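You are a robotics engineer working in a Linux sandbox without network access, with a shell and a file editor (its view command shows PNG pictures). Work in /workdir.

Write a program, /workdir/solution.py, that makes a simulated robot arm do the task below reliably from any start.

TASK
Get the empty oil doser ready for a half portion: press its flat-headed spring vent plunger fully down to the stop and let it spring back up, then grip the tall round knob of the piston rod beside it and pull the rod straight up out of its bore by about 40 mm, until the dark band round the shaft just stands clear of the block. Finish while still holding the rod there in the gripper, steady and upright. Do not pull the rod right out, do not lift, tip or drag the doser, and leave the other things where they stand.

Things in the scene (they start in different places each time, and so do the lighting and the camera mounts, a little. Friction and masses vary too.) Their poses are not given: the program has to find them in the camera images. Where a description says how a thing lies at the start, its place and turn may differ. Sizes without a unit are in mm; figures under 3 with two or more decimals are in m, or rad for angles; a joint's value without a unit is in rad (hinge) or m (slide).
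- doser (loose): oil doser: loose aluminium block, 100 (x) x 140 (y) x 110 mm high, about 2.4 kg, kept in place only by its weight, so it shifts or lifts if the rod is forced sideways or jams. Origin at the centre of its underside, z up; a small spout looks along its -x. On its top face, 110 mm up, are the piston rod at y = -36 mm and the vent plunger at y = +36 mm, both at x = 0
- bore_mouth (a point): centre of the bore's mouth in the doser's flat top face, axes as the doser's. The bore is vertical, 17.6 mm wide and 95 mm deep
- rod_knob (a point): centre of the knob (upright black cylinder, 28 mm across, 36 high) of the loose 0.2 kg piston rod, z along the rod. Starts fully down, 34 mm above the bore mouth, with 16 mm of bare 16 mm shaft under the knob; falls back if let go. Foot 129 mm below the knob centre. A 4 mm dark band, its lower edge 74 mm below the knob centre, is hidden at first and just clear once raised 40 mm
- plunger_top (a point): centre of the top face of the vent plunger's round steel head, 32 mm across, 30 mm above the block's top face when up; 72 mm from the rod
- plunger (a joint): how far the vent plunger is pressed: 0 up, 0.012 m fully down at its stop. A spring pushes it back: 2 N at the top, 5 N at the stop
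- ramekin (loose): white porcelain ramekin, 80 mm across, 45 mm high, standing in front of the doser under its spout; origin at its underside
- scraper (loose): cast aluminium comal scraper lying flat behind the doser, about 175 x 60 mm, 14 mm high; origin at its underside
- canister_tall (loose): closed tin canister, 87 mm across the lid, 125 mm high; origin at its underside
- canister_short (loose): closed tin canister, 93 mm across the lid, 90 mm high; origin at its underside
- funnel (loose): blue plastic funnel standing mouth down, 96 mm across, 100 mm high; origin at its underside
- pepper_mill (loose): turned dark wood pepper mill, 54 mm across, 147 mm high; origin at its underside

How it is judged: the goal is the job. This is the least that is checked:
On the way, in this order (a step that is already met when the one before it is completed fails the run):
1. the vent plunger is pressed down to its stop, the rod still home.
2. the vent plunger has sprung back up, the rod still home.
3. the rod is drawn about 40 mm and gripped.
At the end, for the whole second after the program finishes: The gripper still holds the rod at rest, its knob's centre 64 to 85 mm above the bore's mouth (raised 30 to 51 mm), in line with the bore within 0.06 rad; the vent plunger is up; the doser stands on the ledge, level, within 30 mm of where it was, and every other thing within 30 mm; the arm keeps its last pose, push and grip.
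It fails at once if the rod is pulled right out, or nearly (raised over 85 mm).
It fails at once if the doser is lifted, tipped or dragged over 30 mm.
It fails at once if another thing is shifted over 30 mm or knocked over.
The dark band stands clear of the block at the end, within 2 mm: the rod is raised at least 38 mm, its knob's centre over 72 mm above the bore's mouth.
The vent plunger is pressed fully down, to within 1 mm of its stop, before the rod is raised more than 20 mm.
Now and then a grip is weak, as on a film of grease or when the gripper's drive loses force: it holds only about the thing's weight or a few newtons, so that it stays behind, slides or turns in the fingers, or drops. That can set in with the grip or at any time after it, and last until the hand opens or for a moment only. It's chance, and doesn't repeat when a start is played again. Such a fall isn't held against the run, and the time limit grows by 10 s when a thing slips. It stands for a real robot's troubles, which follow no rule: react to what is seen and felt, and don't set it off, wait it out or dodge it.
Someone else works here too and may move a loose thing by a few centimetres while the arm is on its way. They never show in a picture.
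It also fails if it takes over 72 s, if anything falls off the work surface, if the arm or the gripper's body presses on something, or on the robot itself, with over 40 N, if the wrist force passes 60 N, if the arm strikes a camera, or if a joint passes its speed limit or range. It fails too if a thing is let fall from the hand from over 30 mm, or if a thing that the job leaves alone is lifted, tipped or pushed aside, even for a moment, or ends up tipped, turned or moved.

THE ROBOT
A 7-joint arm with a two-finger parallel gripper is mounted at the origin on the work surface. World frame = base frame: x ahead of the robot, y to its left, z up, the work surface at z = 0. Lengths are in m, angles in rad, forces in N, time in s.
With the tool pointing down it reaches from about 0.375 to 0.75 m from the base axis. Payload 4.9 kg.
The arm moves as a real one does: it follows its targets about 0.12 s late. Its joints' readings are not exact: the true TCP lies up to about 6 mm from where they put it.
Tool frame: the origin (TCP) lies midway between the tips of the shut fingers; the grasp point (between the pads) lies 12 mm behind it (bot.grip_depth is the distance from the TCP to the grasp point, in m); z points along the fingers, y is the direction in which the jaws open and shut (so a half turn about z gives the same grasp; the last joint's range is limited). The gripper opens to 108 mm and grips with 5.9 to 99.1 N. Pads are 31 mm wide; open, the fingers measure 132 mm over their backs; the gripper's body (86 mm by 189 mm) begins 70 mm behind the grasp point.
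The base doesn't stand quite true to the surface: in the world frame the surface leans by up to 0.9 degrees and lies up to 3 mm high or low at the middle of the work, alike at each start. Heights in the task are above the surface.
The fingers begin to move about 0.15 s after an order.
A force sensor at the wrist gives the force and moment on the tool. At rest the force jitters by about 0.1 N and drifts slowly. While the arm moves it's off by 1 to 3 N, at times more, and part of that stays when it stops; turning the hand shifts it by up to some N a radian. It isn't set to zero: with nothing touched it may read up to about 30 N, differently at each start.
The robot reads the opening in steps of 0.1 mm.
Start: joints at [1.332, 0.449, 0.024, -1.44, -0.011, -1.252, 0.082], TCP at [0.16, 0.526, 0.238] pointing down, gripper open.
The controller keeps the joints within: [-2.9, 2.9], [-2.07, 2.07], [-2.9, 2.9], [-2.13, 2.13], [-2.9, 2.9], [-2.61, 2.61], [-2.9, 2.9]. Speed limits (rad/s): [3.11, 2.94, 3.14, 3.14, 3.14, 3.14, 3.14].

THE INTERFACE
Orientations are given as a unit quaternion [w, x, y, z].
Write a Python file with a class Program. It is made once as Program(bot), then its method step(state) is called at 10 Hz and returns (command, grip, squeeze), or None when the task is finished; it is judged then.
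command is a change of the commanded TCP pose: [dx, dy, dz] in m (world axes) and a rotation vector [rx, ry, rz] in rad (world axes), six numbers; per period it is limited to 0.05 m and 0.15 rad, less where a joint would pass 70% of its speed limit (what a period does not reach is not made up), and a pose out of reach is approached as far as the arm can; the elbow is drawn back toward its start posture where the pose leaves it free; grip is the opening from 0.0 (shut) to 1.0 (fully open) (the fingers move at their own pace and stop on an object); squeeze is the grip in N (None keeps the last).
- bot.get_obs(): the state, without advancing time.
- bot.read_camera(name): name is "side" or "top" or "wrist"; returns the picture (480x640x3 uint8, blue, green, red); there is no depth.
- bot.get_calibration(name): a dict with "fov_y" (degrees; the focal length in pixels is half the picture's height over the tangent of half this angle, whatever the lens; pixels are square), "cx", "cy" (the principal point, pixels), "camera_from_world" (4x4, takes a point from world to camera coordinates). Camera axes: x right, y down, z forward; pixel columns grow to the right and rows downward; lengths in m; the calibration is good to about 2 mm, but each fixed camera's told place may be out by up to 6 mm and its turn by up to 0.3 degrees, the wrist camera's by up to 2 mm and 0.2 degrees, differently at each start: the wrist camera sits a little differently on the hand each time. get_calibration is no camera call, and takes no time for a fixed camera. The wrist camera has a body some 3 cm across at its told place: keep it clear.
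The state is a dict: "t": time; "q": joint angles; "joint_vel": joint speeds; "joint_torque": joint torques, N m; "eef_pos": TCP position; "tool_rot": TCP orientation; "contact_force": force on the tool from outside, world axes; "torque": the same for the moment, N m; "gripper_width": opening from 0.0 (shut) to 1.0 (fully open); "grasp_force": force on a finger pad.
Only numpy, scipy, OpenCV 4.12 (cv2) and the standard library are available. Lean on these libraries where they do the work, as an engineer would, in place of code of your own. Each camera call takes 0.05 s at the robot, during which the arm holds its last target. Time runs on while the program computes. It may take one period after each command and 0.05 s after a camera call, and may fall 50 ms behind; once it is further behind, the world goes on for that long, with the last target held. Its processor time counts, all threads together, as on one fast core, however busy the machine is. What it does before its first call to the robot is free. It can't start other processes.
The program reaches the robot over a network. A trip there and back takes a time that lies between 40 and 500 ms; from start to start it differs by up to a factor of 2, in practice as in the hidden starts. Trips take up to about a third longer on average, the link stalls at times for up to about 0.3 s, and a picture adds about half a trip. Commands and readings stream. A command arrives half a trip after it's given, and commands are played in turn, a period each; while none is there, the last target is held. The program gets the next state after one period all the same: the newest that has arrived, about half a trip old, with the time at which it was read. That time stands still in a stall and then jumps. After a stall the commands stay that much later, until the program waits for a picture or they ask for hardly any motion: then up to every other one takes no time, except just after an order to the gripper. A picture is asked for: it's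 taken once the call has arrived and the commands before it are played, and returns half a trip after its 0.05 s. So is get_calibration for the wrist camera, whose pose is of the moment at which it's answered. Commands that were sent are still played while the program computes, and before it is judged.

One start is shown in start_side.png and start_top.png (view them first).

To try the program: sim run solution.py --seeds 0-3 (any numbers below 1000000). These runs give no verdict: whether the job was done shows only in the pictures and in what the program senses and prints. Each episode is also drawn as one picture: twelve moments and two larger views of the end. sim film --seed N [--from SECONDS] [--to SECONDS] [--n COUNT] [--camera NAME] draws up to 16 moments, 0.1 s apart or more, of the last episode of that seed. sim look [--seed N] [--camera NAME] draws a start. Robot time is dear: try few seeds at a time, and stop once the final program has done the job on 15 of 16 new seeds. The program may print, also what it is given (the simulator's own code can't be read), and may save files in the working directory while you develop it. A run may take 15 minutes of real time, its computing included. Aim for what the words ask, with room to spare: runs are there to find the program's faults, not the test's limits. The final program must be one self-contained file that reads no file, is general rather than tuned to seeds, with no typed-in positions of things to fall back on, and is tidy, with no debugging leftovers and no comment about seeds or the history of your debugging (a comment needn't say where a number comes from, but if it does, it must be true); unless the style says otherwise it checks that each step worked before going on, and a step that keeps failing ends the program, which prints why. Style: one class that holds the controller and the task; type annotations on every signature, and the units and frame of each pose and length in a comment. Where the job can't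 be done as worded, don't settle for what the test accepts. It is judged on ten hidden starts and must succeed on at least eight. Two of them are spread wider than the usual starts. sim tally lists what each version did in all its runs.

View /workdir/start_side.png

View /workdir/start_top.png

```bash
cd /workdir; ls -la; sim --help; sim run --help; sim look --help; sim film --help; nproc; python3 -V
```

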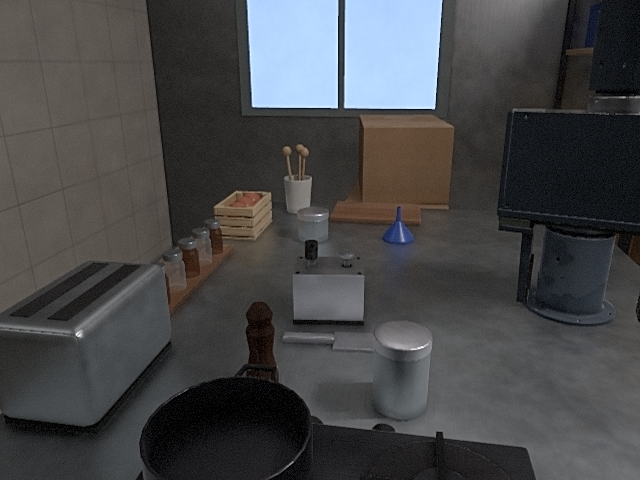

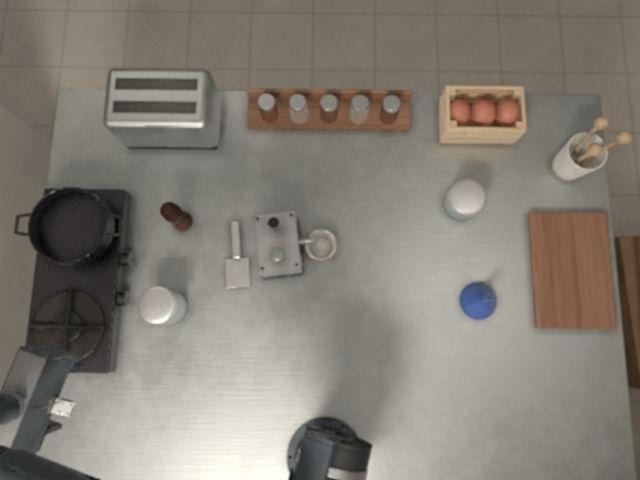

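```text
total 772
drwxr-xr-x  3 agent agent   4096 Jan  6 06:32 .
drwxr-xr-x 23 root  root    4096 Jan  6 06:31 ..
drwxr-xr-x  2 agent agent   4096 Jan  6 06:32 pics
-rw-r--r--  1 agent agent 426904 Jan  1  1970 start_side.png
-rw-r--r--  1 agent agent 347023 Jan  1  1970 start_top.png
usage: sim [-h] {run,look,film,tally} ...

positional arguments:
  {run,look,film,tally}

options:
  -h, --help            show this help message and exit
usage: sim run [-h] [--seeds SEEDS] [--film] program

positional arguments:
  program

options:
  -h, --help     show this help message and exit
  --seeds SEEDS
  --film
usage: sim look [-h] [--seed SEED] [--camera CAMERA]

options:
  -h, --help       show this help message and exit
  --seed SEED
  --camera CAMERA
usage: sim film [-h] [--seed SEED] [--from START] [--to STOP] [--n N]
                [--camera CAMERA]

options:
  -h, --help       show this help message and exit
  --seed SEED
  --from START
  --to STOP
  --n N
  --camera CAMERA
4
Python 3.13.15
```

```bash
cd /workdir; for s in 0 1 2 3; do sim look --seed $s; done; sim look --seed 0 --camera wrist; ls pics; sim tally; python3 -c "import cv2,scipy,numpy;print(cv2.__version__,scipy.__version__,numpy.__version__)"
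```

```text
picture: /workdir/pics/look_1.png
picture: /workdir/pics/look_2.png
picture: /workdir/pics/look_3.png
picture: /workdir/pics/look_4.png
picture: /workdir/pics/look_5.png
look_1.png
look_2.png
look_3.png
look_4.png
look_5.png
no runs yet
4.12.0 1.16.1 2.3.5
```

View /workdir/pics/look_1.png

View /workdir/pics/look_2.png

View /workdir/pics/look_5.png

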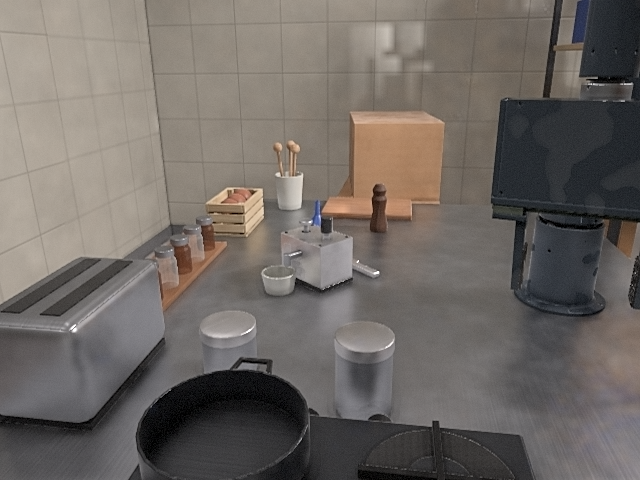

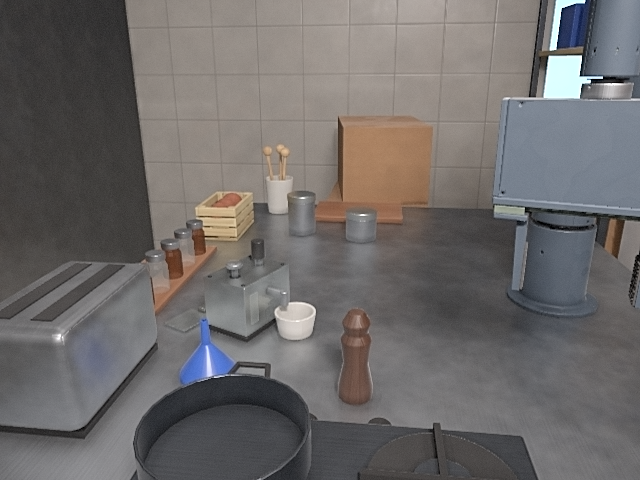

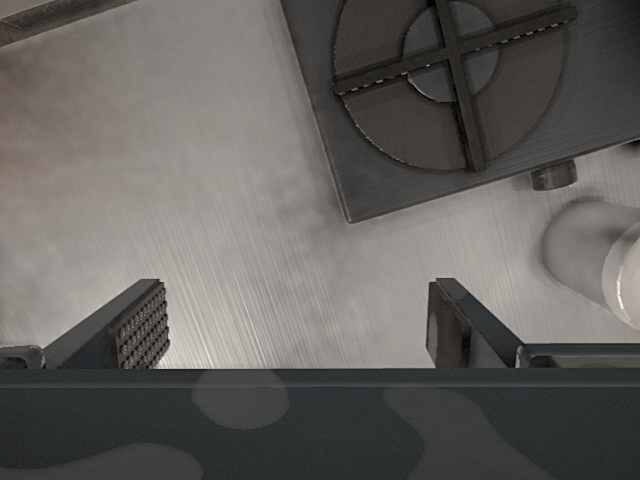

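```bash
cd /workdir; mkdir -p data; for s in $(seq 0 23); do p=$(sim look --seed $s --camera top | awk '{print $2}'); cp $p data/top_$s.png; done
python3 -c "
import cv2,numpy as np
im=[cv2.imread(f'data/top_{s}.png')[100:400,120:520] for s in range(24)]
cv2.imwrite('m0.png',np.vstack([np.hstack(im[i*4:i*4+4]) for i in range(3)]))
cv2.imwrite('m1.png',np.vstack([np.hstack(im[i*4:i*4+4]) for i in range(3,6)]))"
cat > probe.py <<'E'
import numpy as np, cv2
class Program:
    def __init__(s,bot):
        s.bot=bot; s.n=0
        np.set_printoptions(precision=4,suppress=True)
        print(bot.get_obs(), bot.grip_depth, [a for a in dir(bot) if a[0]!='_'])
        for c in ('top','side','wrist'):
            print(c,bot.get_calibration(c)); print(bot.get_obs()['t'])
    def step(s,st):
        s.n+=1; print(st['t'])
        if s.n>3: return None
        return np.zeros(6),1.0,None
E
sim run probe.py --seeds 0
```

View /workdir/m0.png

View /workdir/m1.png

```text
seed 0: ran (1.92 s)
  peaks (forces smoothed over 0.04 s; joint_speed as a share of its limit): {'wrist_N': 0.03, 'joint_speed': 0.0}
  printed:
    {'t': 0.0, 'q': array([ 1.3322,  0.4493,  0.0244, -1.4406, -0.0111, -1.2524,  0.0816]), 'joint_vel': array([-0.0009, -0.0006, -0.0009, -0.0007,  0.0004,  0.0024,  0.0002]), 'joint_torque': array([ -0.0872, -43.3358,  -1.8919,  14.9899,  -0.8473,   0.0839,
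             0.0597]), 'eef_pos': array([0.1597, 0.5261, 0.2383]), 'tool_rot': array([ 0.0001,  0.8033,  0.5956, -0.0002]), 'contact_force': array([  3.2466,   6.1562, -10.3062]), 'torque': array([ 0.1494, -0.1968, -0.073 ]), 'grasp_force': 0.0, 'gripper_width': 1.0004557291666667} 0.0115 ['PlanningError', 'get_calibration', 'get_obs', 'grip_depth', 'read_camera']
    top {'fov_y': 47.26606162263164, 'cx': 328.29079827874085, 'cy': 226.4124256606445, 'camera_from_world': array([[ 0.0109, -0.9998,  0.015 , -0.0165],
           [-0.9837, -0.0134, -0.1795,  0.5317],
           [ 0.1797, -0.0128, -0.9836,  1.3426],
           [ 0.    ,  0.    ,  0.    ,  1.    ]])}
    0.0
    side {'fov_y': 50.96660925082506, 'cx': 322.3224571894191, 'cy': 237.1338364793447, 'camera_from_world': array([[-0.9887, -0.15  , -0.0017,  0.5187],
           [-0.0463,  0.3157, -0.9477,  0.1285],
           [ 0.1427, -0.9369, -0.319 ,  1.1068],
           [ 0.    ,  0.    ,  0.    ,  1.    ]])}
    0.0
    wrist {'fov_y': 53.23851701113334, 'cx': 321.9864556216994, 'cy': 250.26043745353053, 'camera_from_world': array([[ 0.9566, -0.2913, -0.0005, -0.01  ],
           [-0.2833, -0.9306,  0.2317,  0.5042],
           [-0.068 , -0.2215, -0.9728,  0.5595],
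           [ 0.    ,  0.    ,  0.    ,  1.    ]])}
    0.1
    0.1
    0.2
    0.2667
    0.375
seed 0 drawn, picture: /workdir/pics/film_1_0.png
1 run
```

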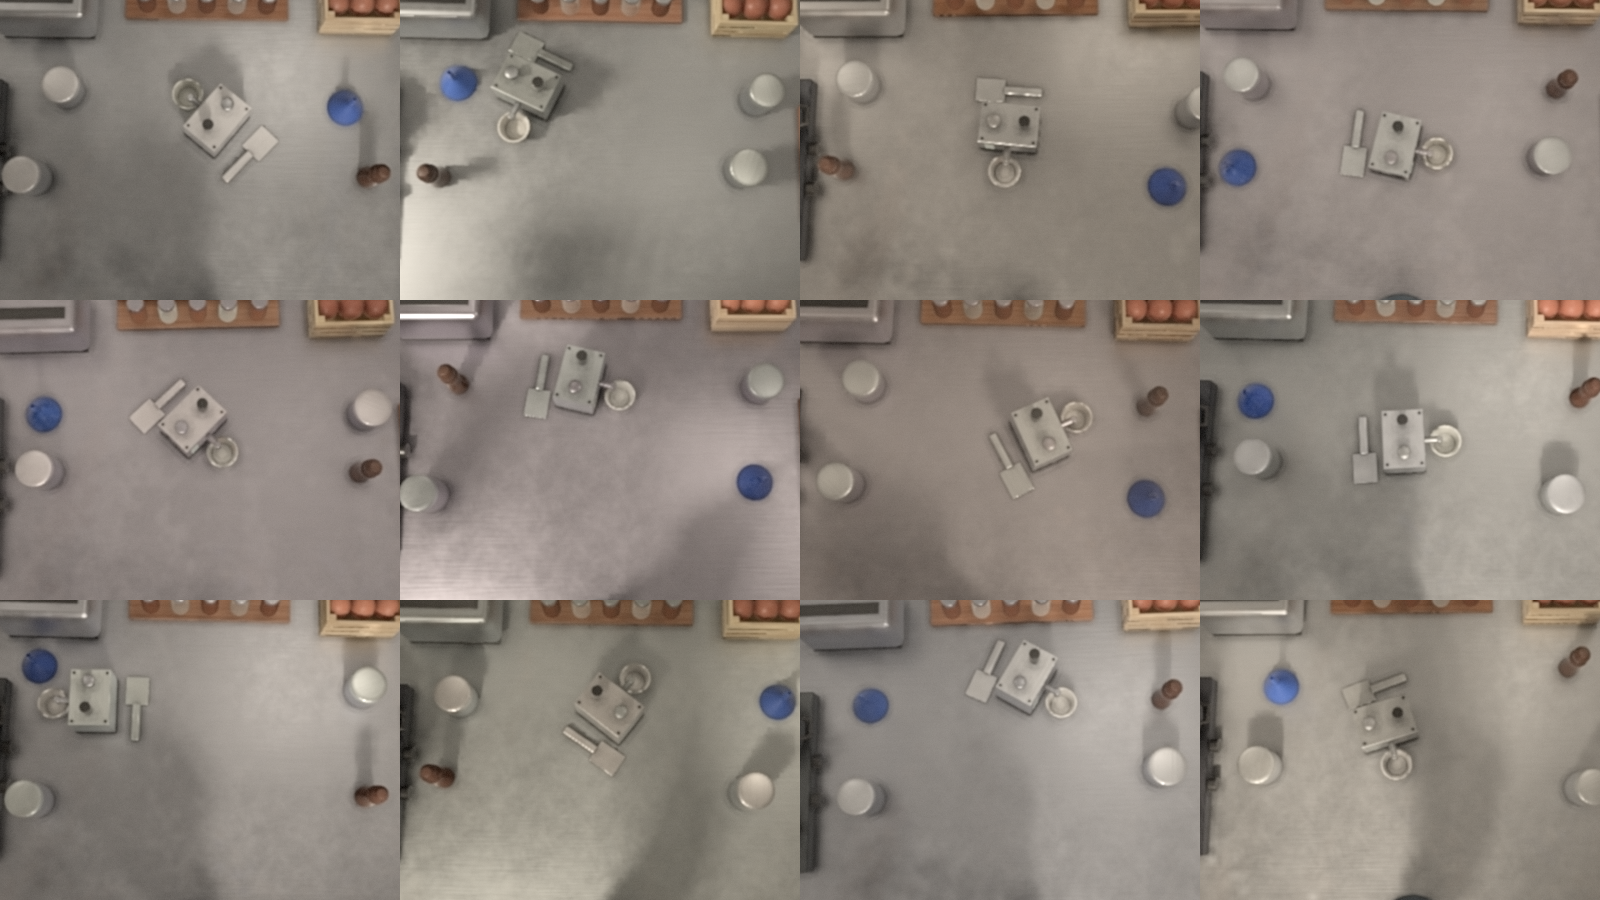

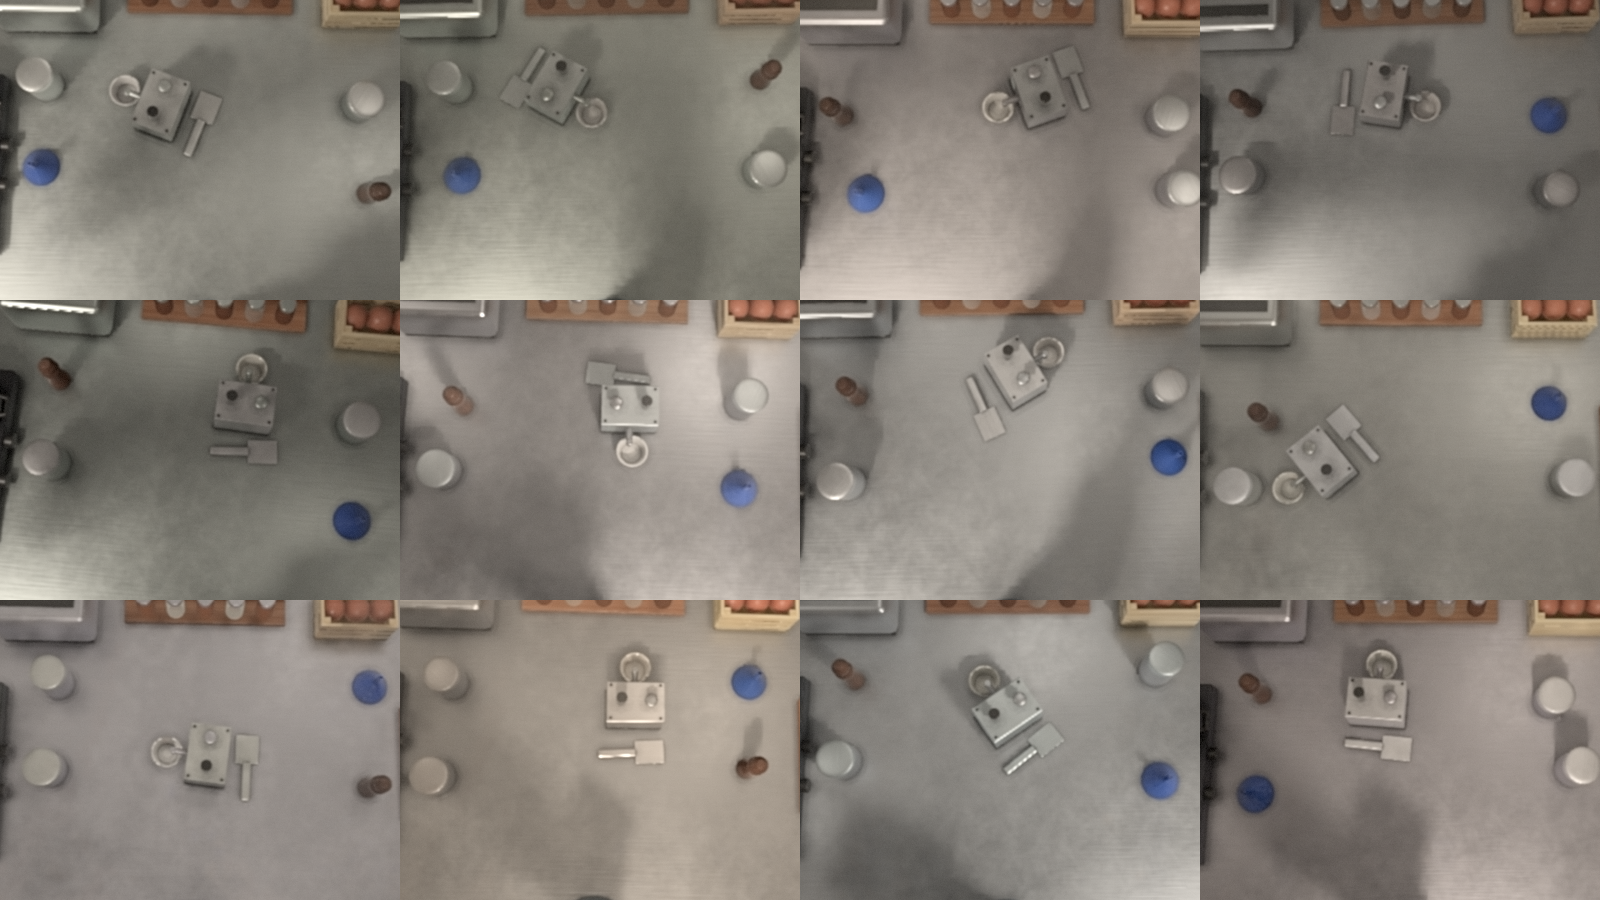

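```bash
cd /workdir; cat > probe.py <<'E'
import numpy as np, cv2, pickle, time
from scipy.spatial.transform import Rotation as Rot
def rot(q): return Rot.from_quat(q,scalar_first=True)
def down(yaw): return Rot.from_euler('z',yaw)*Rot.from_euler('x',np.pi)
def proj(c,P):
    T=np.array(c['camera_from_world']); f=240/np.tan(np.radians(c['fov_y'])/2)
    p=P@T[:3,:3].T+T[:3,3]; return p[...,:2]/p[...,2:]*f+[c['cx'],c['cy']]
def coarse(img,c):
    g=np.log(cv2.cvtColor(img,cv2.COLOR_BGR2GRAY).astype(np.float32)+8)
    bh=cv2.morphologyEx(g,cv2.MORPH_BLACKHAT,cv2.getStructuringElement(cv2.MORPH_ELLIPSE,(21,21)))
    k=cv2.GaussianBlur(bh,(0,0),2.5)
    sm=cv2.GaussianBlur(cv2.morphologyEx(g,cv2.MORPH_BLACKHAT,np.ones((5,5),np.uint8)),(0,0),0.9)
    vs,us=np.nonzero((k==cv2.dilate(k,np.ones((9,9))))&(k>0.25))
    T=np.array(c['camera_from_world']); f=240/np.tan(np.radians(c['fov_y'])/2); C=-T[:3,:3].T@T[:3,3]
    res=[]
    for u,v in zip(us,vs):
        d=T[:3,:3].T@[(u-c['cx'])/f,(v-c['cy'])/f,1]; p=C+d*(0.148-C[2])/d[2]
        if not(0.3<np.hypot(*p[:2])<0.85 and abs(p[1])<0.4): continue
        a=np.radians(np.arange(0,360,2.)); S=np.array([[x,y+.036] for x in(-.04,.04) for y in(-.06,.06)])
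        P=np.zeros((len(a),4,3)); P[...,0]=p[0]+np.cos(a)[:,None]*S[:,0]-np.sin(a)[:,None]*S[:,1]; P[...,1]=p[1]+np.sin(a)[:,None]*S[:,0]+np.cos(a)[:,None]*S[:,1]; P[...,2]=.11
        uv=proj(c,P).astype(np.float32); s=cv2.remap(cv2.dilate(sm,np.ones((3,3))),uv[...,0],uv[...,1],1)
        sc=np.sort(s,1)[:,:2].mean(1); i=sc.argmax(); res.append((sc[i]*k[v,u],P[i].mean(0),a[i]))
    res.sort(key=lambda r:-r[0]); return res
class Program:
    def __init__(s,bot):
        s.bot=bot; s.st=bot.get_obs(); s.p=s.st['eef_pos'].copy(); s.R=rot(s.st['tool_rot']); s.grip=1.; s.g=s.run(); s.rec=[]
        np.set_printoptions(precision=4,suppress=True)
    def step(s,st):
        s.st=st
        return next(s.g,None)
    def move(s,p,R,v=0.25):
        p0,R0=s.p.copy(),s.R; rv=(R*R0.inv()).as_rotvec()
        n=int(max(np.linalg.norm(p-p0)/v,np.linalg.norm(rv)/0.8)*15)+3
        for i in range(1,n+1):
            x=i/n; x=x*x*(3-2*x); q=p0+(p-p0)*x; Q=Rot.from_rotvec(rv*x)*R0
            d=np.r_[q-s.p,(Q*s.R.inv()).as_rotvec()]; s.p,s.R=q,Q
            yield d,s.grip,None
    def wait(s,n):
        for i in range(n): yield np.zeros(6),s.grip,None
    def snap(s,name):
        im=s.bot.read_camera(name); c=s.bot.get_calibration(name); o=s.bot.get_obs()
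        s.rec.append((name,im,c,o)); print(name,o['t'],(o['eef_pos']-s.p)*1e3,(rot(o['tool_rot'])*s.R.inv()).as_rotvec(),o['contact_force'],o['q'])
        return im,c
    def run(s):
        im,c=s.snap('top'); r=coarse(im,c); print(r[:3]); _,p,a=r[0]
        s.snap('side')
        az=np.arctan2(p[1],p[0]); e=np.array([np.cos(az),np.sin(az),0])
        yield from s.move(s.p+[0,0,.04],s.R)
        yield from s.move(p-e*.04+[0,0,.17],down(az)); yield from s.wait(4); s.snap('wrist')
        yield from s.move(p-e*.04+[0,0,.10],down(az)); yield from s.wait(4); s.snap('wrist')
        k=p+0.036*np.array([np.sin(a),-np.cos(a),0])
        s.grip=.55
        yield from s.move(k+[0,0,.08],down(az)); yield from s.wait(4); s.snap('wrist')
        yield from s.move(k+[0,0,.08],down(az+1.5)); yield from s.wait(4); s.snap('wrist')
        s.grip=0
        yield from s.move(2*p-k+[0,0,.08],down(az)); yield from s.wait(6); s.snap('wrist'); s.snap('side')
        pickle.dump(s.rec,open('data/probe_%d.pkl'%(p[0]*1e4),'wb'))
E
python3 - <<'E'
import probe,cv2,numpy as np
c={'fov_y': 47.266, 'cx': 328.29, 'cy': 226.41, 'camera_from_world': np.array([[ 0.0109, -0.9998,  0.015 , -0.0165],[-0.9837, -0.0134, -0.1795,  0.5317],[ 0.1797, -0.0128, -0.9836,  1.3426],[0,0,0,1]])}
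for s in range(24):
    r=probe.coarse(cv2.imread(f'data/top_{s}.png'),c); print(s,[(round(float(x[0]),3),x[1][:2].round(2),int(np.degrees(x[2]))) for x in r[:2]])
E
```

```text
0 [(0.19, array([ 0.55, -0.03]), 230), (0.027, array([ 0.51, -0.05]), 356)]
1 [(0.147, array([0.63, 0.19]), 336), (0.071, array([0.57, 0.21]), 318)]
2 [(0.214, array([ 0.53, -0.01]), 356), (0.049, array([ 0.47, -0.01]), 212)]
3 [(0.175, array([0.48, 0.03]), 78), (0.02, array([ 0.47, -0.02]), 284)]
4 [(0.186, array([0.54, 0.03]), 48), (0.045, array([0.47, 0.04]), 4)]
5 [(0.147, array([0.65, 0.07]), 76), (0.041, array([0.58, 0.04]), 26)]
6 [(0.119, array([ 0.51, -0.09]), 114), (0.023, array([ 0.49, -0.05]), 146)]
7 [(0.139, array([0.5, 0. ]), 94), (0.024, array([0.47, 0.04]), 126)]
8 [(0.202, array([0.59, 0.29]), 270), (0.03, array([0.69, 0.27]), 100)]
9 [(0.21, array([ 0.58, -0.01]), 142), (0.022, array([0.85, 0.07]), 356)]
10 [(0.137, array([ 0.66, -0.05]), 62), (0.025, array([ 0.59, -0.06]), 8)]
11 [(0.194, array([0.54, 0.05]), 18), (0.022, array([0.48, 0.05]), 352)]
12 [(0.234, array([0.58, 0.11]), 248), (0.046, array([0.5 , 0.08]), 210)]
13 [(0.175, array([0.63, 0.12]), 62), (0.038, array([0.62, 0.14]), 130)]
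14 [(0.18, array([ 0.62, -0.08]), 290), (0.026, array([ 0.6 , -0.02]), 276)]
15 [(0.148, array([0.61, 0.05]), 82), (0.038, array([0.55, 0.03]), 32)]
16 [(0.181, array([ 0.59, -0.1 ]), 172), (0.053, array([0.68, 0.34]), 234)]
17 [(0.117, array([ 0.58, -0.06]), 0), (0.029, array([ 0.59, -0.06]), 54)]
18 [(0.181, array([ 0.67, -0.02]), 119), (0.033, array([ 0.65, -0.05]), 54)]
19 [(0.165, array([0.44, 0.2 ]), 310), (0.023, array([0.84, 0.02]), 180)]
20 [(0.201, array([ 0.46, -0.01]), 264), (0.049, array([ 0.85, -0.  ]), 346)]
21 [(0.111, array([ 0.59, -0.07]), 180), (0.018, array([ 0.58, -0.08]), 28)]
22 [(0.169, array([ 0.57, -0.  ]), 214), (0.036, array([0.61, 0.03]), 126)]
23 [(0.171, array([0.59, 0.08]), 176), (0.043, array([0.58, 0.07]), 28)]
```

```bash
cd /workdir; sim run probe.py --seeds 0-2; python3 - <<'E'
import pickle,glob,cv2,numpy as np
rows=[]
for f in sorted(glob.glob('data/probe_*.pkl')):
    r=pickle.load(open(f,'rb')); w=[x[1] for x in r if x[0]=='wrist']
    rows.append(np.hstack([w[1],w[2],w[4]]))
cv2.imwrite('m0.png',np.vstack(rows))
E
```

View /workdir/m0.png

```text
seed 0: ran (19.1 s)
  peaks (forces smoothed over 0.04 s; joint_speed as a share of its limit): {'wrist_N': 0.9, 'joint_speed': 0.21}
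  printed:
    top 0.2167 [0.0151 0.0085 0.0012] [ 0. -0. -0.] [  3.2055   6.1944 -10.3202] [ 1.3322  0.4493  0.0243 -1.4405 -0.011  -1.2524  0.0816]
    [(np.float32(0.18564974), array([ 0.547 , -0.0287,  0.11  ]), np.float64(4.014257279586958)), (np.float32(0.028609926), array([0.5349, 0.0052, 0.11  ]), np.float64(2.0245819323134224)), (np.float32(0.02848957), array([ 0.5123, -0.0452,  0.11  ]), np.float64(6.178465552059927))]
    side 0.55 [0.0163 0.0195 0.0084] [ 0.0001 -0.      0.    ] [  3.1904   6.0176 -10.3419] [ 1.3322  0.4493  0.0243 -1.4406 -0.0111 -1.2523  0.0816]
    wrist 6.2083 [0.0562 0.1465 0.233 ] [-0.0001 -0.0005 -0.0001] [  3.5207   5.9338 -10.5897] [ 0.1901  0.3966 -0.2392 -1.4343  0.0945 -1.3214 -0.0018]
    wrist 7.8167 [0.101  0.0887 0.1928] [-0.0001 -0.0006 -0.0001] [  3.852    5.9925 -10.4408] [ 0.1444  0.4311 -0.169  -1.5759  0.0773 -1.1406  0.011 ]
    wrist 9.1417 [0.0802 0.0676 0.1488] [-0.0001 -0.0005 -0.0002] [  3.4275   5.773  -10.2225] [ 0.1492  0.4612 -0.1205 -1.5819  0.0599 -1.1016  0.0668]
    wrist 13.175 [0.186  0.2522 0.1245] [ 0.0005 -0.0004  0.0002] [  3.2452   6.3037 -10.2831] [-0.0148  0.4114  0.1129 -1.6388 -0.0503 -1.0938 -1.3358]
    wrist 17.4167 [0.0901 0.1003 0.176 ] [-0.0001 -0.0005 -0.0002] [  3.5248   5.6929 -10.5965] [ 0.0379  0.5691 -0.0957 -1.3987  0.0557 -1.1759 -0.0115]
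    side 17.725 [0.0947 0.0976 0.1843] [-0.0001 -0.0005 -0.0001] [  3.3777   5.7332 -10.5873] [ 0.0379  0.5691 -0.0957 -1.3987  0.0557 -1.1759 -0.0116]
seed 1: ran (19.06 s)
  peaks (forces smoothed over 0.04 s; joint_speed as a share of its limit): {'wrist_N': 0.79, 'joint_speed': 0.23}
  printed:
    top 0.2333 [0.0357 0.0148 0.0248] [ 0.     -0.0001 -0.0001] [ 0.9128 -6.0098 -2.6273] [ 1.3322  0.4493  0.0243 -1.4405 -0.0111 -1.2523  0.0816]
    [(np.float32(0.14859582), array([0.6335, 0.1844, 0.11  ]), np.float64(5.8643062867009474)), (np.float32(0.06622872), array([0.5683, 0.1962, 0.11  ]), np.float64(5.550147021341968)), (np.float32(0.0357908), array([0.6368, 0.1513, 0.11  ]), np.float64(1.5009831567151235))]
    side 0.5667 [-0.0026  0.024   0.0078] [ 0.0001 -0.      0.    ] [ 0.9278 -5.8726 -2.608 ] [ 1.3322  0.4493  0.0244 -1.4406 -0.0111 -1.2523  0.0816]
    wrist 5.6417 [0.0378 0.1481 0.2361] [-0.     -0.0004 -0.0001] [ 0.6175 -5.6928 -2.6241] [ 0.3769  0.6026 -0.0568 -1.0796  0.0322 -1.4599  0.0434]
    wrist 7.4167 [0.1117 0.1119 0.1498] [ 0.     -0.0005 -0.0002] [ 0.5263 -5.9809 -2.6111] [ 0.3581  0.6269 -0.0191 -1.2283  0.0115 -1.286   0.0563]
    wrist 8.9 [0.1516 0.2372 0.2328] [ 0.0001 -0.0006  0.0001] [ 0.4458 -5.7473 -2.4545] [ 0.2924  0.6704  0.0193 -1.2024 -0.0126 -1.2683  0.028 ]
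    wrist 13.0 [0.0698 0.3235 0.1662] [0.0005 0.     0.0002] [ 1.042  -5.7171 -2.3934] [ 0.1704  0.6325  0.2347 -1.2608 -0.1441 -1.2644 -1.3788]
    wrist 17.2833 [0.1055 0.114  0.1861] [ 0.     -0.0005 -0.0002] [ 0.639  -5.8007 -2.4849] [ 0.3686  0.7786  0.0291 -0.9994 -0.021  -1.3634  0.1106]
    side 17.6167 [0.1246 0.0744 0.1682] [ 0.     -0.0005 -0.0002] [ 0.4637 -5.783  -2.5885] [ 0.3685  0.7786  0.0291 -0.9994 -0.021  -1.3634  0.1106]
seed 2: ran (18.82 s)
  peaks (forces smoothed over 0.04 s; joint_speed as a share of its limit): {'wrist_N': 0.81, 'joint_speed': 0.23}
  printed:
    top 0.2583 [ 0.0319 -0.0222  0.0039] [-0.     -0.     -0.0001] [-0.1852 -2.2566 -8.8738] [ 1.3322  0.4493  0.0243 -1.4406 -0.0111 -1.2523  0.0816]
    [(np.float32(0.22535768), array([0.5235, 0.0155, 0.11  ]), np.float64(6.213372137099813)), (np.float32(0.042490274), array([0.4697, 0.0114, 0.11  ]), np.float64(3.7000980142279785)), (np.float32(0.025227029), array([ 0.4662, -0.0293,  0.11  ]), np.float64(3.735004599267865))]
    side 0.5083 [ 0.0072 -0.0281  0.0141] [-0.      0.     -0.0001] [-0.3002 -2.2684 -8.7496] [ 1.3322  0.4493  0.0244 -1.4406 -0.0111 -1.2523  0.0816]
    wrist 5.8583 [0.0518 0.1136 0.2257] [ 0.     -0.0004 -0.0002] [-0.6208 -2.4488 -8.6097] [ 0.299   0.3503 -0.2586 -1.5025  0.0912 -1.3003  0.0016]
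    wrist 7.4333 [0.1231 0.1307 0.1968] [ 0.0001 -0.0005 -0.0002] [-0.5352 -2.361  -8.619 ] [ 0.2499  0.3884 -0.1886 -1.6433  0.0792 -1.1168  0.0108]
    wrist 8.875 [0.2285 0.2326 0.2998] [ 0.     -0.0008  0.0002] [-0.2288 -2.6022 -9.0262] [ 0.1243  0.4664 -0.1262 -1.5741  0.0634 -1.1044 -0.0469]
    wrist 12.8667 [0.2491 0.2387 0.1431] [ 0.0004 -0.0005  0.0002] [-0.3245 -2.2399 -8.6123] [-0.0434  0.4151  0.1133 -1.6328 -0.0509 -1.0961 -1.4462]
    wrist 17.15 [0.1045 0.0593 0.172 ] [-0.0001 -0.0004 -0.0003] [-0.284  -2.368  -8.9593] [ 0.2554  0.4794 -0.1218 -1.5528  0.0624 -1.1128  0.0903]
    side 17.4583 [0.0927 0.1623 0.1522] [ 0.     -0.0004 -0.0001] [-0.2306 -2.5331 -9.1003] [ 0.2555  0.4794 -0.1217 -1.5529  0.0624 -1.1128  0.0903]
seed 0 drawn, picture: /workdir/pics/film_4_0.png
seed 1 drawn, picture: /workdir/pics/film_4_1.png
seed 2 drawn, picture: /workdir/pics/film_4_2.png
3 run
```

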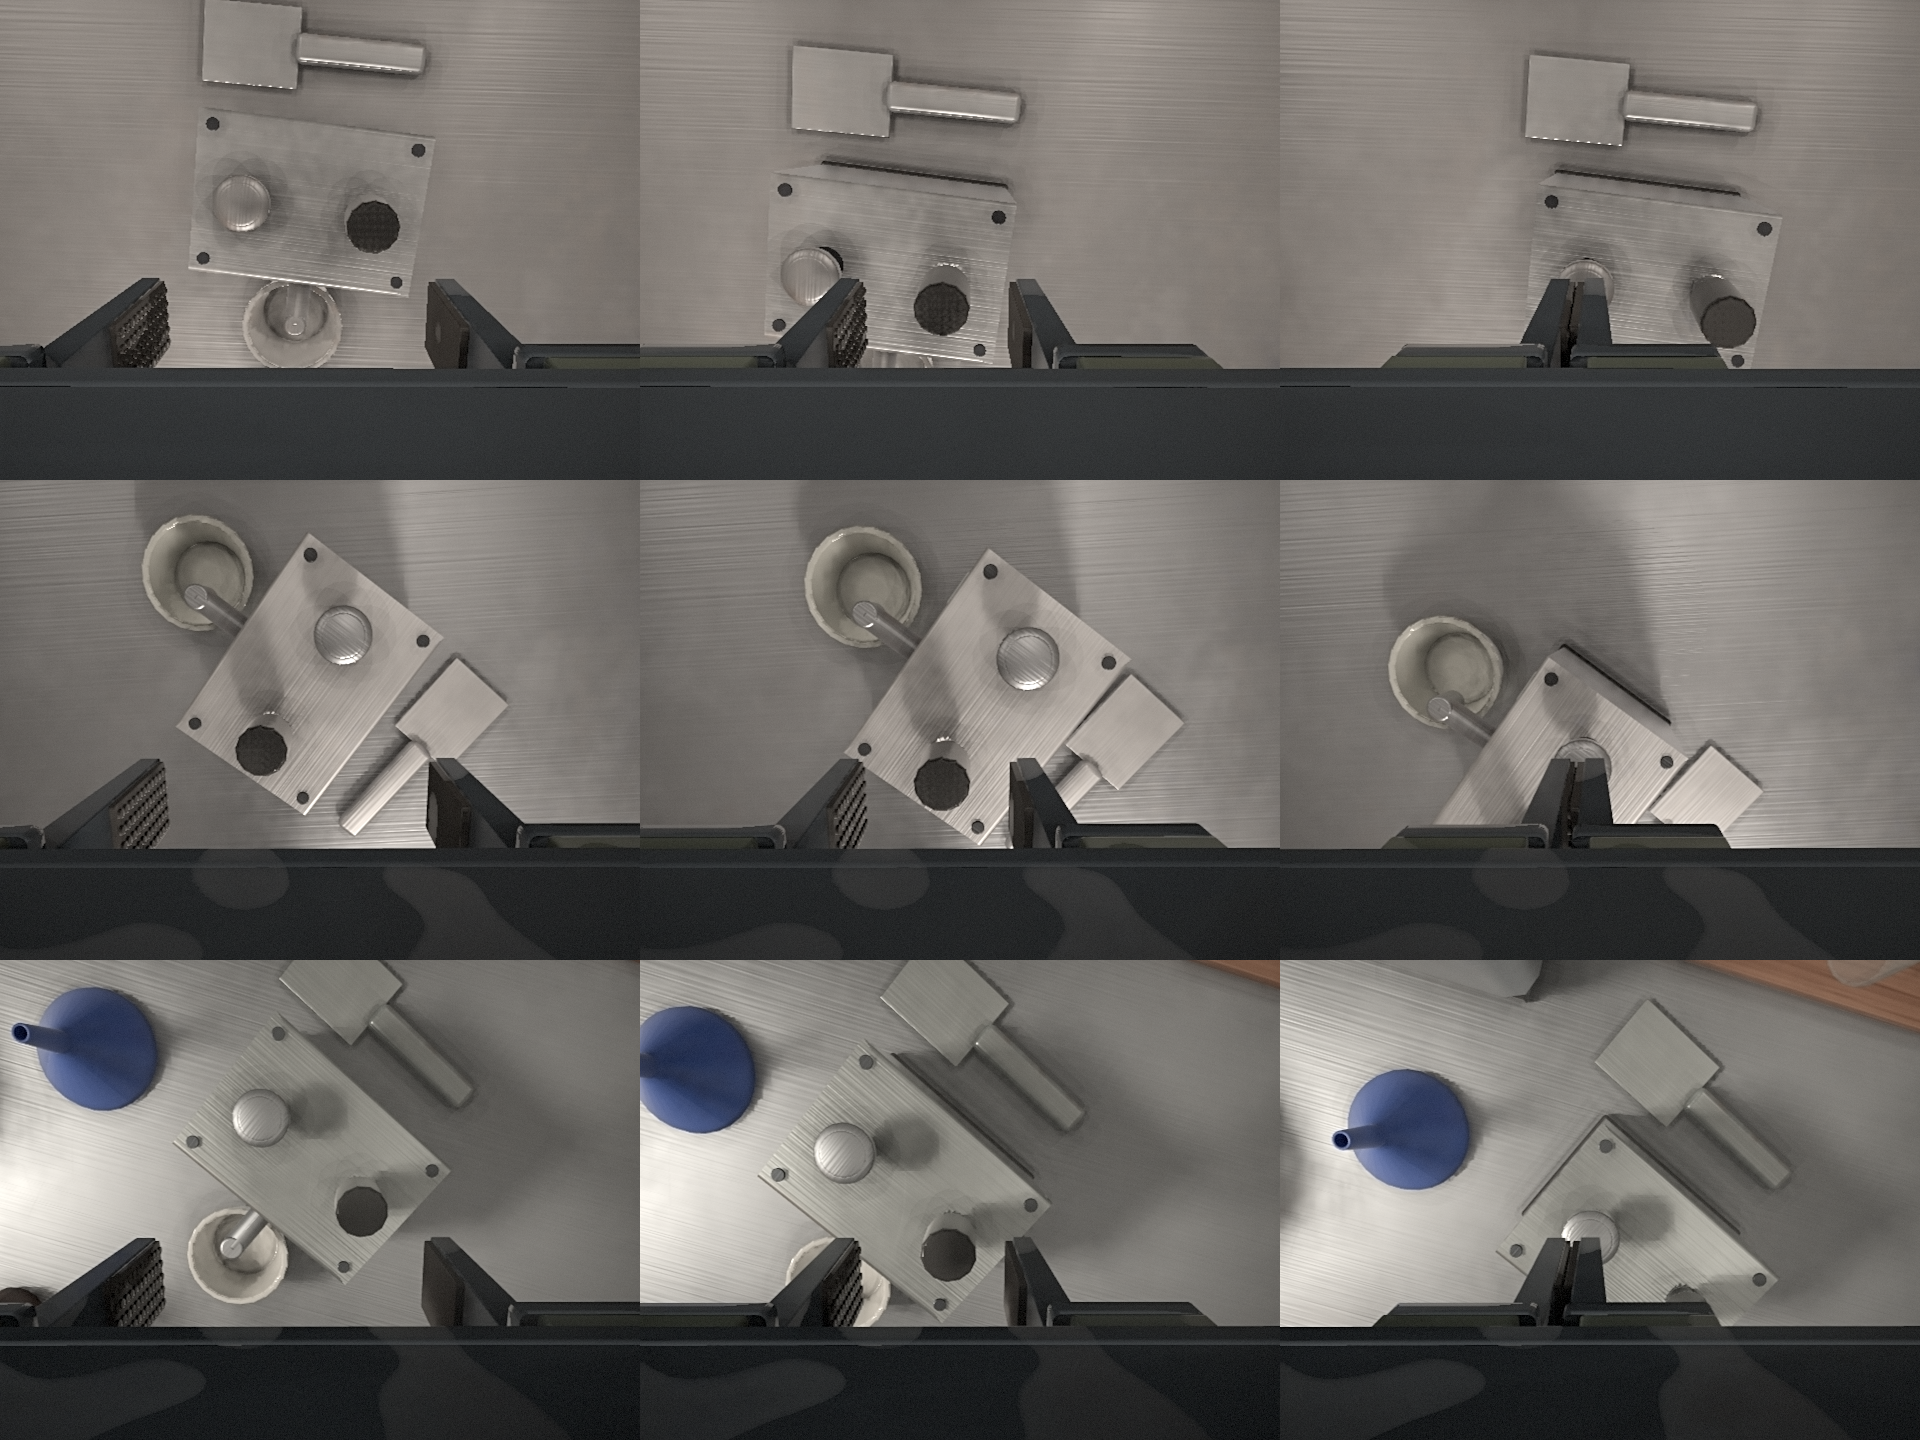

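```bash
cd /workdir; cat > tri.py <<'E'
import pickle,glob,cv2,numpy as np
from probe import *
from scipy.optimize import least_squares
from scipy.ndimage import map_coordinates
np.set_printoptions(precision=2,suppress=True,linewidth=150)
th=np.linspace(0,2*np.pi,32,endpoint=False); U=np.c_[np.cos(th),np.sin(th),0*th]
def find(g,c,P,r,w,signed=True):
    gx=cv2.Sobel(g,cv2.CV_32F,1,0);gy=cv2.Sobel(g,cv2.CV_32F,0,1)
    uv=proj(c,P+r*U); c0=proj(c,P); n=uv-c0; n/=np.linalg.norm(n,axis=1)[:,None]
    d=np.stack(np.meshgrid(np.arange(-w,w,.25),np.arange(-w,w,.25)),-1).reshape(-1,1,2)
    q=(uv+d).astype(np.float32)
    s=cv2.remap(gx,q[...,0],q[...,1],1)*n[:,0]+cv2.remap(gy,q[...,0],q[...,1],1)*n[:,1]
    s=(np.tanh(s/.5) if signed else np.tanh(abs(s)/.5)).mean(1); i=s.argmax(); return c0+d[i,0],s[i]
for f in sorted(glob.glob('data/probe_*.pkl')):
    r=pickle.load(open(f,'rb')); _,p,a=coarse(r[0][1],r[0][2])[0]
    W=[x for x in r if x[0]=='wrist']
    for x in W[:2]:
        T=x[2]['camera_from_world']; C=-T[:3,:3].T@T[:3,3]; R=rot(x[3]['tool_rot'])
        print('cam in tool',R.inv().apply(C-x[3]['eef_pos'])*1e3,np.degrees((R.inv()*Rot.from_matrix(T[:3,:3].T)).as_euler('xyz')),x[2]['fov_y'],x[2]['cx'],x[2]['cy'])
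    Rz=Rot.from_euler('z',a); out=[]
    for L,rad,sg in [([x,y,0],.004,1) for x in(-.04,.04) for y in(-.06,.06)]+[([0,-.036,.052],.014,1),([0,.036,.03],.016,0)]:
        P=p+Rz.apply(L); obs=[]
        for _,im,c,o in W:
            g=cv2.GaussianBlur(np.log(cv2.cvtColor(im,6).astype(np.float32)+8),(0,0),.8)
            uv,s=find(g,c,P,rad,18,sg)
            if s>.4 and (uv[1]<275 or 240<uv[0]<360 and uv[1]<335 and o['gripper_width']>.3): obs.append((c,uv,s))
        if len(obs)<2: print('none'); out.append(P*np.nan); continue
        z=least_squares(lambda X:np.concatenate([proj(c,X)-uv for c,uv,s in obs]),P,loss='soft_l1')
        print(L,Rz.inv().apply(z.x-p)*1e3,z.fun,np.array([o[2] for o in obs])); out.append(z.x)
    o=np.array(out)*1e3; print([round(np.linalg.norm((o[i]-o[j])[:2]),2) for i,j in((0,1),(2,3),(0,2),(1,3),(4,5))])
E
python3 tri.py; python3 - <<'E'
import pickle,glob,cv2,numpy as np
r=[pickle.load(open(f,'rb')) for f in sorted(glob.glob('/workdir/data/probe_*.pkl'))]
cv2.imwrite('/workdir/m0.png',np.vstack([cv2.resize(x[4][1][150:380,110:460],None,fx=2.5,fy=2.5,interpolation=2) for x in (r[0],r[2])]))
E
```

View /workdir/m0.png

```text
cam in tool [  70.25   10.75 -189.19] [-13.36  -0.03  90.05] 53.23851701113334 321.9864556216994 250.26043745353053
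cam in tool [  70.25   10.76 -189.19] [-13.36  -0.03  90.05] 53.23851701113334 321.9864556216994 250.26043745353053
none
[-0.04, 0.06, 0] [-47.75  58.68   2.96] [-0.31 -0.87 -0.04 -0.79 -3.4   0.36] [1. 1. 1.]
[0.04, -0.06, 0] [ 30.57 -63.93   2.81] [-1.05 -1.45  0.   -0.6   0.35  0.22 -1.87 -0.25  0.56  0.14] [1.   0.89 0.84 1.   0.98]
[0.04, 0.06, 0] [33.01 56.74  1.24] [-0.34 -0.38  0.09 -0.59 -0.36 -0.43 -3.38 -0.19  1.15  0.23] [1. 1. 1. 1. 1.]
[0, -0.036, 0.052] [ -8.71 -37.46  52.28] [-0.31 -2.51 -0.19 -0.23  0.15 -0.02 -1.9   0.37] [0.97 0.51 0.66 0.94]
[0, 0.036, 0.03] [-7.01 33.26 32.39] [ 0.1  -0.74 -0.44 -0.81 -4.08  0.39] [0.61 0.59 0.53]
[np.float64(nan), np.float64(120.69), np.float64(nan), np.float64(80.78), np.float64(70.74)]
cam in tool [  70.24   10.75 -189.17] [-13.37  -0.03  90.05] 53.23851701113334 321.9864556216994 250.26043745353053
cam in tool [  70.25   10.73 -189.2 ] [-13.36  -0.03  90.05] 53.23851701113334 321.9864556216994 250.26043745353053
[-0.04, -0.06, 0] [-34.44 -66.2    4.91] [-0.37 -0.56 -0.07 -0.85 -0.02  0.09 -1.5   0.44] [1. 1. 1. 1.]
[-0.04, 0.06, 0] [-36.25  54.18   0.99] [-0.69 -0.16  0.14 -0.36 -0.27  0.19  0.72  0.27] [1. 1. 1. 1.]
[0.04, -0.06, 0] [ 47.16 -65.92   4.25] [-0.32 -0.03  0.26  0.03] [1. 1.]
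[0.04, 0.06, 0] [46.36 55.59  0.33] [-0.26 -0.03  0.37 -0.09 -0.14  0.1 ] [1. 1. 1.]
[0, -0.036, 0.052] [  5.02 -41.32  53.2 ] [-0.43 -0.74 -0.03 -0.91  0.01  0.08 -2.51  0.45] [0.99 0.91 0.9  0.97]
[0, 0.036, 0.03] [ 4.92 29.92 25.5 ] [-0.41 -0.03  0.51 -0.21 -0.15  0.22] [0.86 0.82 0.8 ]
[np.float64(120.38), np.float64(121.51), np.float64(81.59), np.float64(82.62), np.float64(71.24)]
cam in tool [  70.24   10.75 -189.17] [-13.37  -0.03  90.05] 53.23851701113334 321.9864556216994 250.26043745353053
cam in tool [  70.24   10.76 -189.2 ] [-13.36  -0.03  90.05] 53.23851701113334 321.9864556216994 250.26043745353053
[-0.04, -0.06, 0] [-40.3  -65.81   6.93] [-0.27 -0.07  0.59  0.69  0.46 -0.36] [1. 1. 1.]
[-0.04, 0.06, 0] [-39.34  53.13   2.  ] [ 0.1   0.05  1.    0.15  0.05  0.67  0.94 -1.16] [0.98 0.99 1.   0.95]
[0.04, -0.06, 0] [ 39.73 -68.    -0.42] [-0.48 -0.16  0.17  0.17  0.18 -0.04] [1.   1.   0.99]
[0.04, 0.06, 0] [41.01 53.64 -3.05] [-0.38  0.13  0.53 -0.11  0.16 -0.6   0.06 -3.3   0.8   0.93] [0.97 0.97 0.98 0.98 0.96]
[0, -0.036, 0.052] [ -0.3  -41.17  51.66] [-0.09 -0.45  1.21  0.17 -0.03  0.9   0.49 -0.99] [0.93 0.89 0.82 0.84]
[0, 0.036, 0.03] [ 0.73 28.78 29.06] [ 0.42  0.16  0.47  0.27  0.19  0.75  2.49 -2.06] [0.66 0.62 0.64 0.51]
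[np.float64(118.95), np.float64(121.64), np.float64(80.06), np.float64(80.35), np.float64(69.97)]
```

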